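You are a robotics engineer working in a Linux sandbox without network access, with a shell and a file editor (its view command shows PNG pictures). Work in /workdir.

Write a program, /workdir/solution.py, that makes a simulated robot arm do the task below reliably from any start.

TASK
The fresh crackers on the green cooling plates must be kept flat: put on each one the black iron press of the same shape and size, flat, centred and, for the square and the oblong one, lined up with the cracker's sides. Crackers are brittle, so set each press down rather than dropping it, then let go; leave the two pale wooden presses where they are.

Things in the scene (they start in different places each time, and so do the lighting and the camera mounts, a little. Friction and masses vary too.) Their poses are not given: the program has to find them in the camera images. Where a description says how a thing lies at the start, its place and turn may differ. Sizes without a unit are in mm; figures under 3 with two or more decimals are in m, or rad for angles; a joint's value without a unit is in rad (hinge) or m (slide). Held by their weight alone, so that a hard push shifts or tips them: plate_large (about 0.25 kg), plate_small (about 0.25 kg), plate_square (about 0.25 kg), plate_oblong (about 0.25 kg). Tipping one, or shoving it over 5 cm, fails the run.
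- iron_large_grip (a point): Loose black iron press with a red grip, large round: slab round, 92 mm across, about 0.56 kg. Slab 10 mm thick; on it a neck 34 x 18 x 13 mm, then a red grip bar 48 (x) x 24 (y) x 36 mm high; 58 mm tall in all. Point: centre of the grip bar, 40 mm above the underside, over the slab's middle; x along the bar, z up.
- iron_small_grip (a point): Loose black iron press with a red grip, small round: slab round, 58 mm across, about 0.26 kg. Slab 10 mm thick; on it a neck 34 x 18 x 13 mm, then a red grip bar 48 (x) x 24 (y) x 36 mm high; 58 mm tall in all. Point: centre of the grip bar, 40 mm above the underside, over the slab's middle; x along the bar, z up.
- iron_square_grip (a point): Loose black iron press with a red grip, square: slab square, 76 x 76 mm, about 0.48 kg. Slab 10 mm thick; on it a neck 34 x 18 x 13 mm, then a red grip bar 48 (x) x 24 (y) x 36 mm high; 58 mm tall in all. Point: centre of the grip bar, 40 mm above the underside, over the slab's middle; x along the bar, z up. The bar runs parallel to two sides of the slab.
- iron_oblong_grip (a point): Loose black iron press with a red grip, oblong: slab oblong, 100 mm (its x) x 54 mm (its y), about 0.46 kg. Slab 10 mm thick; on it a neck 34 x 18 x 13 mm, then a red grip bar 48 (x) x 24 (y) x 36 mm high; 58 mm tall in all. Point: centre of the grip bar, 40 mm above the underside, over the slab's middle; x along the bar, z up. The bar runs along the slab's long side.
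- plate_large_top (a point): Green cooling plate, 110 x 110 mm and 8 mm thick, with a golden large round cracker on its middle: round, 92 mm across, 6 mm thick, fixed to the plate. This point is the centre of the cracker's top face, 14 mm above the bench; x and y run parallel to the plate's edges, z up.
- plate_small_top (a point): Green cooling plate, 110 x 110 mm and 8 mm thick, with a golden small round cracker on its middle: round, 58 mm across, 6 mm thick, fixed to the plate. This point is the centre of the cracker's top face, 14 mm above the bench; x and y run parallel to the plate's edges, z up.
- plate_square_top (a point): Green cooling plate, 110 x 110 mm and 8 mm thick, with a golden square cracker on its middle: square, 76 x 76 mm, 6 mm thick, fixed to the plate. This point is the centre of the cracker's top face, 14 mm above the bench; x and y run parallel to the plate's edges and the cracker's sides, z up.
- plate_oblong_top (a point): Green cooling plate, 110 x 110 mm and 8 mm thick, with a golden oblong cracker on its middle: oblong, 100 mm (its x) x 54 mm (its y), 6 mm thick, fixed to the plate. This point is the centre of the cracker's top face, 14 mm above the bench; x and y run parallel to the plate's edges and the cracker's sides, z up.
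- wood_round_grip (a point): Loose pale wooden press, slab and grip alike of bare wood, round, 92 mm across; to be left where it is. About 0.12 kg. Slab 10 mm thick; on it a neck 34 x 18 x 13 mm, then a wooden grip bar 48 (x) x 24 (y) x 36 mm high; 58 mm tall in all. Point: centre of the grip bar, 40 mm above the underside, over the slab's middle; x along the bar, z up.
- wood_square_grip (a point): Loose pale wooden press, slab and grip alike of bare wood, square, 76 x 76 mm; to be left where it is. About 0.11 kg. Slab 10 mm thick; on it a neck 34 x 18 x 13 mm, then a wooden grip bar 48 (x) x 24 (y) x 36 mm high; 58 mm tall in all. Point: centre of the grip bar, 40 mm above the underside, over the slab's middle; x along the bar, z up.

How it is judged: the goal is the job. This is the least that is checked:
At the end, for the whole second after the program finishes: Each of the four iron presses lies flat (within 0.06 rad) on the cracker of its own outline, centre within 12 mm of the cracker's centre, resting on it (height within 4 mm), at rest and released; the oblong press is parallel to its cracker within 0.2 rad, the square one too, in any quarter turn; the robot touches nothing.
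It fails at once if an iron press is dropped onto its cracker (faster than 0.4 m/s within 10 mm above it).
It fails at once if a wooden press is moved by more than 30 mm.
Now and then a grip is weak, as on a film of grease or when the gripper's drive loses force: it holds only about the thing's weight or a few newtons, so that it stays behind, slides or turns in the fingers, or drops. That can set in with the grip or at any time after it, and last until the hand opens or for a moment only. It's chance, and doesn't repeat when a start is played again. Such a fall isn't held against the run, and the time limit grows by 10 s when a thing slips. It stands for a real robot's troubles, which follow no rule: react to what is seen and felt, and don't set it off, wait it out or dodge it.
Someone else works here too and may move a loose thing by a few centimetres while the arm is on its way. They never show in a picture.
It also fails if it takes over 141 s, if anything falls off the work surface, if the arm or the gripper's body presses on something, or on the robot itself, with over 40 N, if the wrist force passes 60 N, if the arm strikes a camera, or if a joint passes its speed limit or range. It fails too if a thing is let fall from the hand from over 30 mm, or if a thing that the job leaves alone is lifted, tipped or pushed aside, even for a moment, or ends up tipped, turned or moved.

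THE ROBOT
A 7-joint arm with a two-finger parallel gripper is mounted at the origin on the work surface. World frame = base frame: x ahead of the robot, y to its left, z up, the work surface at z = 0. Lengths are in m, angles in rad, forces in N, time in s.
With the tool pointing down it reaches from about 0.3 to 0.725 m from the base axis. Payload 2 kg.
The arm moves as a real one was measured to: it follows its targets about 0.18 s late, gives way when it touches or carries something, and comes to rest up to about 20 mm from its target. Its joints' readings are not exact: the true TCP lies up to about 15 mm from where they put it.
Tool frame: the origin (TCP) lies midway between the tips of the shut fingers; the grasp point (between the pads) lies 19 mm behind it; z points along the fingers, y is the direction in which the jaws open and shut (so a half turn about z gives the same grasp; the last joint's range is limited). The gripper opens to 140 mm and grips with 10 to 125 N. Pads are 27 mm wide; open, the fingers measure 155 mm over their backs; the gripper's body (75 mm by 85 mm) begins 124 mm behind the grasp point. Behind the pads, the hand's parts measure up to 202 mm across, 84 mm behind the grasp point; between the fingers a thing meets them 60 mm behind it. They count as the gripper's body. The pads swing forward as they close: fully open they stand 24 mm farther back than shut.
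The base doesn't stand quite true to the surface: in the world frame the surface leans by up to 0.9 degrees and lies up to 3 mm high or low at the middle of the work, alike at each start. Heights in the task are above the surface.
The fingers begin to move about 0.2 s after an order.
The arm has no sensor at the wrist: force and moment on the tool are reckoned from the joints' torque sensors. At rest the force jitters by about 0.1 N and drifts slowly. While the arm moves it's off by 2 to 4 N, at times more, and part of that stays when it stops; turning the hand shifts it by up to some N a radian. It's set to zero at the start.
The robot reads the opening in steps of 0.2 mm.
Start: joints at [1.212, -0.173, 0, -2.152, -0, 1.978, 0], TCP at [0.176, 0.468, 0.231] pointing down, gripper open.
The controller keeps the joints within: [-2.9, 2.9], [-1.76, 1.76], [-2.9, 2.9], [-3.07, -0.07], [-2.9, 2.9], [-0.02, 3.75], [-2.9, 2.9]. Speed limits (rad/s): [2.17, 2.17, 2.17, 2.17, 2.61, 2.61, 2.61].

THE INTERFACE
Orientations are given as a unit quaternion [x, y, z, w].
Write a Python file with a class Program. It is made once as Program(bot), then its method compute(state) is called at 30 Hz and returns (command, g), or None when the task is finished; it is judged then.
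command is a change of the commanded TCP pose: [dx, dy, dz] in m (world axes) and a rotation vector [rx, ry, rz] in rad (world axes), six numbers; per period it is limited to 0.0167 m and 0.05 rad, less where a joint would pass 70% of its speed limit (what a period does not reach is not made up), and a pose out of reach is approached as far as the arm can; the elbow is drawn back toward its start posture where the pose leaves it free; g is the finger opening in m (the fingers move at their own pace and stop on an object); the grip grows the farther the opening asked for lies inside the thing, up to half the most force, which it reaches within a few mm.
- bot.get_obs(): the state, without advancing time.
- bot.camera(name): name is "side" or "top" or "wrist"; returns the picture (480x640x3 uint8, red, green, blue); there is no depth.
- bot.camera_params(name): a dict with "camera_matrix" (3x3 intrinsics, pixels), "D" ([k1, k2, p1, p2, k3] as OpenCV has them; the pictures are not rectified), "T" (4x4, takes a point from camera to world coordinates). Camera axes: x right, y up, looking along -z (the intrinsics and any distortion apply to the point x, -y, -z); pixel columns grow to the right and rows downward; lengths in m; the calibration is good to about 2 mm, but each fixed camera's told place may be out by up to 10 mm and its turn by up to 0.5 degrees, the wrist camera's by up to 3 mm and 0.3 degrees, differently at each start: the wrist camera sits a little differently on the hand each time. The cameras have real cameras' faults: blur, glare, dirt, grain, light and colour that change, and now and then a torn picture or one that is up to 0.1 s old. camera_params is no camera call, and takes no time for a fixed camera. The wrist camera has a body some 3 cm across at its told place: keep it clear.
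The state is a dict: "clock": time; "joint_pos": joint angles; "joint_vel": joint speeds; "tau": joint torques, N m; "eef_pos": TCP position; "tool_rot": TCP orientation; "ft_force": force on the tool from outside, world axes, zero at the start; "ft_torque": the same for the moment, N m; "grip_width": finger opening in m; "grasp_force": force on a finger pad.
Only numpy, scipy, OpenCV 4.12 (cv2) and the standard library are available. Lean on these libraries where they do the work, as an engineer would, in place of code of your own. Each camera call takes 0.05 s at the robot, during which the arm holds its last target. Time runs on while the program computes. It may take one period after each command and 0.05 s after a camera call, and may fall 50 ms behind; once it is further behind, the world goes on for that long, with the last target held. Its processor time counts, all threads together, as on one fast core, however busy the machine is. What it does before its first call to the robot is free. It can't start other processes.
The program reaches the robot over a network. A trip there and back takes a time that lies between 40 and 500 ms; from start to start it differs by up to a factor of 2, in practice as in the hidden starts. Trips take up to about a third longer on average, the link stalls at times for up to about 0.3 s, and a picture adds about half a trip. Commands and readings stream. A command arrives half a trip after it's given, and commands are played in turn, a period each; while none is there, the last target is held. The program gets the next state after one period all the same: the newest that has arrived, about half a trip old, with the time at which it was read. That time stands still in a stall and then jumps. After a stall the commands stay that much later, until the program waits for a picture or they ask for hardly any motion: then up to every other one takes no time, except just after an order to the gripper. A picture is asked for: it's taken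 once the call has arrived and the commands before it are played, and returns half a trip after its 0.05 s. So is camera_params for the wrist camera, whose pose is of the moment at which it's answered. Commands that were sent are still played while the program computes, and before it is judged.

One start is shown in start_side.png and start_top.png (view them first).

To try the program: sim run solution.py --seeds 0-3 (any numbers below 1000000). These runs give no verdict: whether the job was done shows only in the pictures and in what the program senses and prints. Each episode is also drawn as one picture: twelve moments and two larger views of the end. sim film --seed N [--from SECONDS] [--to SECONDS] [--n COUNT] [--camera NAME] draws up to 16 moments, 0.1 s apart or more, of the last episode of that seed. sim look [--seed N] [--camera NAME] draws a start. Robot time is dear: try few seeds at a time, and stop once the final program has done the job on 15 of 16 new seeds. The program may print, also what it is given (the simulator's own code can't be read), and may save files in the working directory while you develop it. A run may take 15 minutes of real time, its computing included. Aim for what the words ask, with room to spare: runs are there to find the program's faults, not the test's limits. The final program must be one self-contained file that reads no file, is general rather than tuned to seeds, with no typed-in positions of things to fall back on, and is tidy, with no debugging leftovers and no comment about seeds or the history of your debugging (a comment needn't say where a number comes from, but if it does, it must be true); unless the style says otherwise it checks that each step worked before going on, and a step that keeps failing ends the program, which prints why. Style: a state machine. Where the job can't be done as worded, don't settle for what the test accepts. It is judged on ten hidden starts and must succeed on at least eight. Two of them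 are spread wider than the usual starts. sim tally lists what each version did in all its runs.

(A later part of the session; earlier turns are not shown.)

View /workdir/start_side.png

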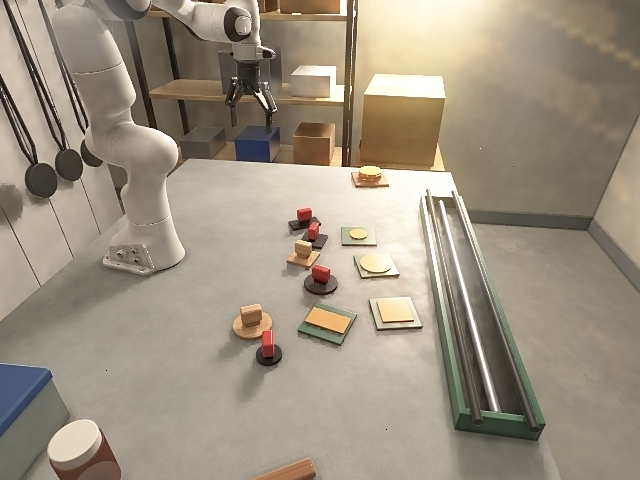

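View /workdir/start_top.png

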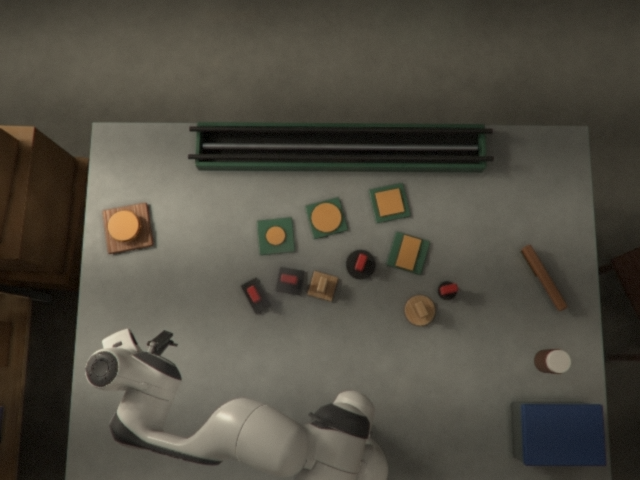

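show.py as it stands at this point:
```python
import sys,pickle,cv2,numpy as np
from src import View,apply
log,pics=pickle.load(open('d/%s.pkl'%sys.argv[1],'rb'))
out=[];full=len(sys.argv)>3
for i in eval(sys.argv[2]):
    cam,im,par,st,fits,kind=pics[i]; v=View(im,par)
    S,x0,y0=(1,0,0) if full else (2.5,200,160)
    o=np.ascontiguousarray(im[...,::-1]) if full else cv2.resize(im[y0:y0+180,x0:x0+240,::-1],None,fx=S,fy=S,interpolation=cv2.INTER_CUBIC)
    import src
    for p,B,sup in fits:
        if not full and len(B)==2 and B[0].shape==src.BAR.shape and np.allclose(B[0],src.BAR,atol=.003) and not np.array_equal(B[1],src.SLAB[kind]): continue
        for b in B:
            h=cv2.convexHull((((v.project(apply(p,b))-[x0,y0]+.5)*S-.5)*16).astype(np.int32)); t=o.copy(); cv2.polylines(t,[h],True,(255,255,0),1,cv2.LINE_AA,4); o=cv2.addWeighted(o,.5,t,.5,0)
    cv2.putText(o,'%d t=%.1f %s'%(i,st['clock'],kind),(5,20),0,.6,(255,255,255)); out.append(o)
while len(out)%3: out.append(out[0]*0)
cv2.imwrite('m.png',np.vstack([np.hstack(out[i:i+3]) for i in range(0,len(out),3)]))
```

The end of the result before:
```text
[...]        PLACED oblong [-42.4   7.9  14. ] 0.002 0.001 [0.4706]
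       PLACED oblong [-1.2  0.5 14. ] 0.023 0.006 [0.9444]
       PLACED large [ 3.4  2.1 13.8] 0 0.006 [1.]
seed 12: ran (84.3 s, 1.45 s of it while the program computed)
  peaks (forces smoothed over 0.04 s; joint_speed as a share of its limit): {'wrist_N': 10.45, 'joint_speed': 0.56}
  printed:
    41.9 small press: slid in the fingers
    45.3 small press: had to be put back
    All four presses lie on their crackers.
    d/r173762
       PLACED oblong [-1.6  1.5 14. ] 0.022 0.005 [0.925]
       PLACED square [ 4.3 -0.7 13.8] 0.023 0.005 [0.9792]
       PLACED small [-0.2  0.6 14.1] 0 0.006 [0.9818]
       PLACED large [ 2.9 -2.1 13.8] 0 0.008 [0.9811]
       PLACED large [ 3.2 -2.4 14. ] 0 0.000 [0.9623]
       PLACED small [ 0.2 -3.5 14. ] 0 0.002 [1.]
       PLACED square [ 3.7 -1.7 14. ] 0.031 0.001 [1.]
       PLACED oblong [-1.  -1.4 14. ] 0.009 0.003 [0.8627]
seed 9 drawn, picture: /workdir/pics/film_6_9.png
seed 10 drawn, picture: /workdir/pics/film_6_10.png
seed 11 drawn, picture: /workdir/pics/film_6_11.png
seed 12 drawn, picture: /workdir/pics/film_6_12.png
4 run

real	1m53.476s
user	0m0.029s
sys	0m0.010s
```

```bash
cd /workdir; head -50 d/r173180.txt; for r in r173649 r173960 r173762; do echo == $r; grep -E -B1 'held|contact|FAILED|plate \[' d/$r.txt | grep -v '^--' | cut -c1-110; done; python3 show.py r173180 'range(1,10)'; cp m.png m2.png; python3 show.py r173960 '[0,1,2,3,5,-3]' f
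```

View /workdir/m2.png

View /workdir/m.png

```text
0.100 survey None err [-0.005   0.0033  0.0012  0.0001 -0.0041  0.0151] F 0.000 0.140 0.000
   pic 0
0.100 choose None err [-0.005   0.0033  0.0012  0.0001 -0.0041  0.0151] F 0.000 0.140 0.000
0.700 approach large err [-0.0017  0.0047  0.0035  0.0086 -0.0047  0.0098] F 0.000 0.140 0.000
2.400 aim large err [ 2.5  4.2  4.2 10.9  7.7  8.3] F -2.200 0.066 0.000
   pic 1
   scores [[0.36, -0.3, -0.2, -0.21]]
   press [0.3652 0.4022 0.0054] 1.204 0.001 [0.75   0.5849] 0.006
2.600 approach large err [2.4 4.4 4.4 9.9 6.3 9.4] F -2.300 0.066 0.000
3.900 aim large err [-3.7 -5.4  4.6  1.7 -1.4 -0.5] F -2.600 0.066 0.000
   pic 2
   scores [[0.47, -0.3, -0.2, -0.22]]
   press [0.3651 0.4024 0.0052] 1.203 0.002 [0.7833 0.5965] 0.006
4.500 descend large err [ -3.4  -4.9 -14.1   1.7  -3.   -1.6] F -2.300 0.066 0.000
   pic 3
   scores [[0.18, -0.3, -0.18, -0.27]]
FAILED not between the fingers
6.200 approach large err [ 0.6  1.  -0.3  2.2 -0.4 -1. ] F -1.800 0.066 0.000
7.500 aim large err [ -0.8  -3.6   1.6 -17.    4.9  -0.7] F -2.600 0.066 0.000
   pic 4
   scores [[0.46, -0.3, -0.18, -0.25]]
   press [0.3649 0.4018 0.0054] 1.191 0.001 [0.7833 0.5849] 0.006
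8.100 descend large err [  0.1  -3.1 -16.8 -14.    1.8 -11.9] F -1.700 0.066 0.000
   pic 5
   scores [[0.17, -0.3, -0.19, -0.25]]
FAILED not between the fingers
9.800 approach large err [ 0.6 -0.3 -0.7  1.  -5.  -0.9] F -0.500 0.066 0.000
11.100 aim large err [ -1.2  -2.6   1.4 -14.1   7.8  -1. ] F -2.000 0.066 0.000
   pic 6
   scores [[0.46, -0.3, -0.16, -0.22]]
   press [0.3651 0.4018 0.0052] 1.200 0.001 [0.7667 0.5962] 0.006
11.700 descend large err [ -0.2  -1.4 -17.3 -10.3   5.7   7.7] F -0.700 0.066 0.000
   pic 7
   scores [[0.2, -0.3, -0.23, -0.3]]
   press [0.3638 0.4031 0.0048] 1.181 0.001 [0.6833 0.303 ] 0.006
   grasp off [  0.9   2.2  -1.3   1.7  -4.8 -15. ]
13.500 grip large err [-0.4  0.3 -0.9  5.1 -0.1  4.2] F -1.500 0.066 0.000
   pic 8
   held [ -5.6   0.3 -26.   -0.1  -0.   -2. ] [0.0476 0.6   ]
FAILED the fingers did not close firmly on its grip
14.900 approach large err [-0.9  0.3 -0.9  5.2  2.1  1.8] F -0.800 0.052 0.000
16.200 aim large err [ -2.5  -1.3   1.  -10.   11.9 -14.2] F -1.700 0.066 0.000
   pic 9
   scores [[0.45, -0.3, -0.14, -0.22]]
   press [0.3667 0.4015 0.0053] 1.189 0.002 [0.7833 0.5849] 0.006
16.700 descend large err [  1.4  -1.9 -17.   -6.7   9.   -6.1] F -1.300 0.066 0.000
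   pic 10
   scores [[0.16, -0.3, -0.27, -0.27]]
FAILED not between the fingers
18.500 approach large err [-0.8  0.9 -1.   5.7  0.9 -1.3] F -0.300 0.066 0.000
== r173649
   pic 3
   held [  2.7  -4.5 -25.9  -0.2  -0.   -2.8] [0.4375 1.    ]
   pic 4
   held [  3.   -4.7 -28.9  -0.5 -20.1  -3.2] [0.9167 1.    ]
   pic 5
   held [  2.5  -4.6 -28.6  -0.5 -12.7  -3.6] [0.9474 1.    ]
   plate [0.7092 0.1181 0.0085] 1.368
11.500 lower small err [-0.5 11.2  9.7 22.1 10.7  5.9] F -3.000 0.022 62.900
   contact [ 2.7 -0.8 -5.5  3.  -8.5  1. ]
   pic 9
   held [  0.4  -4.5 -26.2  -0.6  -0.2 -15.6] [0.7222 0.8485]
   pic 10
   held [  1.6  -4.7 -34.6  -1.   -2.6 -16.8] [0.8077 1.    ]
   pic 11
   held [  1.8  -4.7 -35.   -0.9   2.5 -16.6] [0.9583 1.    ]
   plate [ 0.6311 -0.1422  0.011 ] 1.279
26.000 lower large err [ 4.3  9.1  6.9 21.2  1.5 17.7] F -5.400 0.022 61.800
   contact [ 1.3 -0.4 -7.5  0.6 -4.1 -1.4]
   pic 15
   held [ -2.2  -3.  -26.1  -0.1  -0.2   1.7] [0.7895 0.7353]
   pic 16
   held [  0.6  -4.2 -38.1  -0.7 -16.6  -0.2] [0.8636 1.    ]
FAILED slid in the fingers
38.600 put_back square err [-0.4  0.7  9.1  1.9  7.2 -0.4] F -6.000 0.021 62.400
FAILED had to be put back
   pic 19
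   held [ -1.4  -3.4 -26.2  -0.6  -0.5   8.3] [0.7895 0.75  ]
   pic 20
   held [  0.8  -4.1 -37.9  -1.  -18.1   6.8] [0.8571 1.    ]
FAILED slid in the fingers
48.400 put_back square err [-0.6  0.2 10.1  2.8  7.4  0.3] F -6.500 0.022 62.400
FAILED had to be put back
   pic 23
   held [ -1.   -3.7 -26.2  -0.3  -0.4  -2.5] [0.6316 0.7812]
   pic 24
   held [  1.4  -4.2 -37.1  -0.9 -19.   -3.7] [0.9048 1.    ]
FAILED slid in the fingers
58.400 put_back square err [-0.4  0.6 10.4  2.   7.3  2.5] F -4.600 0.022 62.400
FAILED had to be put back
   pic 27
   held [ -1.1  -3.6 -26.2  -0.4  -0.4   0.7] [0.5263 0.75  ]
   pic 28
   held [  0.7  -4.3 -36.5  -1.   -9.    0.5] [0.8571 1.    ]
FAILED slid in the fingers
68.500 put_back square err [-0.5  0.3 10.4  1.1  7.7 -1.4] F -4.500 0.022 62.800
FAILED had to be put back
== r173960
   pic 0
FAILED not all presses and plates were found
   pic 4
   held [ -0.3  -0.5 -26.2  -0.2  -0.6  -7.4] [0.9375 0.9677]
   pic 5
   held [  0.5  -0.4 -29.8  -0.2  -0.5  -7.5] [0.9412 1.    ]
   pic 6
   held [  0.6  -0.4 -29.9  -0.2   1.3  -7.3] [0.8824 1.    ]
   plate [ 0.5121  0.1771 -0.0021] 3.012
15.100 lower oblong err [  7.3  -3.2   7.5 -21.5  10.9 -29.2] F -2.800 0.022 62.700
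   contact [ 4.7  2.2 -0.2 -2.4 -3.7 -1.1]
   PLACED oblong [ 7.8  2.6 14. ] 0.004 0.006 [0.85]
FAILED not seen to lie true on its cracker
   pic 10
   held [ -4.2  -0.7 -25.9  -1.1   0.4   4.9] [0.7143 0.9091]
   pic 11
   held [ -4.6  -0.6 -20.7  -1.5   8.5   4.6] [1.     0.9677]
   pic 12
   held [ -4.5  -0.5 -21.8  -1.4   3.6   4.8] [0.9474 1.    ]
   plate [0.5105 0.1765 0.0026] 3.004
28.900 lower oblong err [ -4.8  -1.5   9.8   4.3 -21.1 -31. ] F -2.600 0.023 61.900
   contact [-0.9  0.2 -5.5  3.4  0.2 -1.4]
   pic 16
   held [ -1.9  -0.1 -26.3  -0.1   0.1   2.8] [0.7368 0.9375]
   pic 17
   held [ -0.1  -0.1 -32.7  -0.2 -12.4   2.8] [0.9474 1.    ]
   pic 18
   held [ -6.2   0.2 -28.6  -0.3  41.1   3.2] [0.3636 0.8571]
   plate [ 0.5379 -0.0475  0.007 ] 0.305
44.700 lower square err [ -5.6  -1.4   9.7  -7.9 -21.   29.5] F -4.300 0.022 62.600
   contact [-1.3  1.6  1.1  0.5 -2.5  0.5]
   pic 22
   held [  0.5  -1.3 -26.3  -0.2  -0.6  -5.2] [0.8235 0.9091]
   pic 23
   held [  1.5  -1.2 -29.9  -0.3  -2.9  -5.5] [0.8235 1.    ]
   pic 24
   held [  1.4  -1.3 -30.1  -0.3   2.7  -5.4] [0.8824 0.9394]
   plate [0.6605 0.1846 0.0029] -0.033
62.200 lower large err [ -3.4  -3.2   7.   23.1 -14.9 -10.2] F -5.400 0.022 61.300
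   contact [  1.5  -0.4   1.6  -3.1  -9.3 -10.6]
   pic 28
   held [ -2.9  -0.1 -26.1   0.2  -0.6   0.9] [0.7    0.8824]
   pic 29
   held [ -0.8  -0.1 -36.5   0.4 -25.1   1.3] [1.     0.9706]
FAILED slid in the fingers
76.700 put_back small err [-1.2  0.5  4.   4.9  8.3 -3.9] F -2.400 0.022 62.600
FAILED had to be put back
   pic 32
   held [ -1.5   0.1 -26.1  -0.   -0.4  -3.7] [0.7895 0.9412]
   pic 33
   held [  0.6   0.  -35.1  -0.1 -25.1  -3.5] [0.9524 1.    ]
   pic 34
   held [  0.8  -0.  -35.3  -0.2 -27.5  -3.8] [0.9524 0.9091]
   plate [ 0.5318 -0.3761  0.0062] -0.059
89.300 lower small err [-0.2 -8.7  8.4 -4.2 14.2 -4.4] F -0.900 0.022 62.900
   contact [ 2.4  2.2 -8.3  1.5 -4.6  0.3]
== r173762
   pic 3
   held [ -0.6  -2.7 -26.   -0.5   0.1  -2.4] [0.9444 0.6333]
   pic 4
   held [ -1.   -2.8 -25.7  -0.7   9.   -2.3] [0.9444 1.    ]
   pic 5
   held [ -0.9  -2.9 -26.1  -0.7   7.8  -1.6] [0.8824 1.    ]
   plate [ 0.6817 -0.1785  0.0131] 2.860
12.800 lower oblong err [-7.1  5.9  7.5 -2.4 -0.5 24.9] F -5.400 0.022 63.100
   contact [ 0.8  0.1 -4.9  2.1 -6.5  6.9]
   pic 9
   held [ -2.2  -2.7 -26.4  -0.5  -0.4 -13.1] [0.6316 0.4848]
   pic 10
   held [  1.2  -2.8 -33.3  -1.  -17.1 -10.9] [0.9474 1.    ]
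   pic 11
   held [  1.4  -3.1 -34.3  -0.9 -10.9 -11.2] [0.8947 0.9688]
   plate [0.562  0.0563 0.0072] 1.267
27.300 lower square err [  8.   -2.9   7.8   0.7  -2.  -26.1] F -5.100 0.022 62.500
   contact [ 1.7  0.8 -5.   2.4 -5.4  0.6]
   pic 15
   held [  2.2  -2.6 -26.1  -0.3  -0.3  -3.3] [0.8125 0.9062]
   pic 16
   held [  4.2  -3.  -36.9  -0.4  -1.9  -3.6] [0.9412 1.    ]
FAILED slid in the fingers
41.900 put_back small err [-3.   3.1  7.4  9.2 16.5  1.2] F -4.200 0.021 64.500
FAILED had to be put back
   pic 19
   held [  0.3  -2.9 -26.1  -0.4  -0.2  -7.3] [0.7647 0.8438]
   pic 20
   held [  2.1  -3.  -34.5  -0.6  -4.   -7.8] [1. 1.]
   pic 21
   held [  1.3  -2.9 -30.9  -0.6  -7.5  -7.6] [0.9444 1.    ]
   plate [ 0.5207 -0.2078  0.0102] 1.264
56.800 lower small err [  1.5   1.2   7.8 -10.9  -9.5  44.4] F -2.400 0.021 64.000
   contact [ 0.9 -0.3 -2.1 -3.  -6.8  1.2]
   pic 25
   held [ -3.1  -3.1 -26.2  -1.2  -0.4 -22.9] [0.7619 0.8824]
   pic 26
   held [ -2.2  -2.9 -29.   -1.8  -4.1 -24.1] [0.9524 1.    ]
   pic 27
   held [ -2.3  -2.9 -27.7  -1.6  -3.9 -23.7] [0.9048 0.9706]
   plate [0.6751 0.1901 0.0095] 0.229
74.300 lower large err [ -4.   -3.8   7.2  23.3  -8.9 -20.4] F -6.600 0.022 62.500
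   contact [ 0.3 -0.2 -2.9  2.8 -4.2 -6.7]
```

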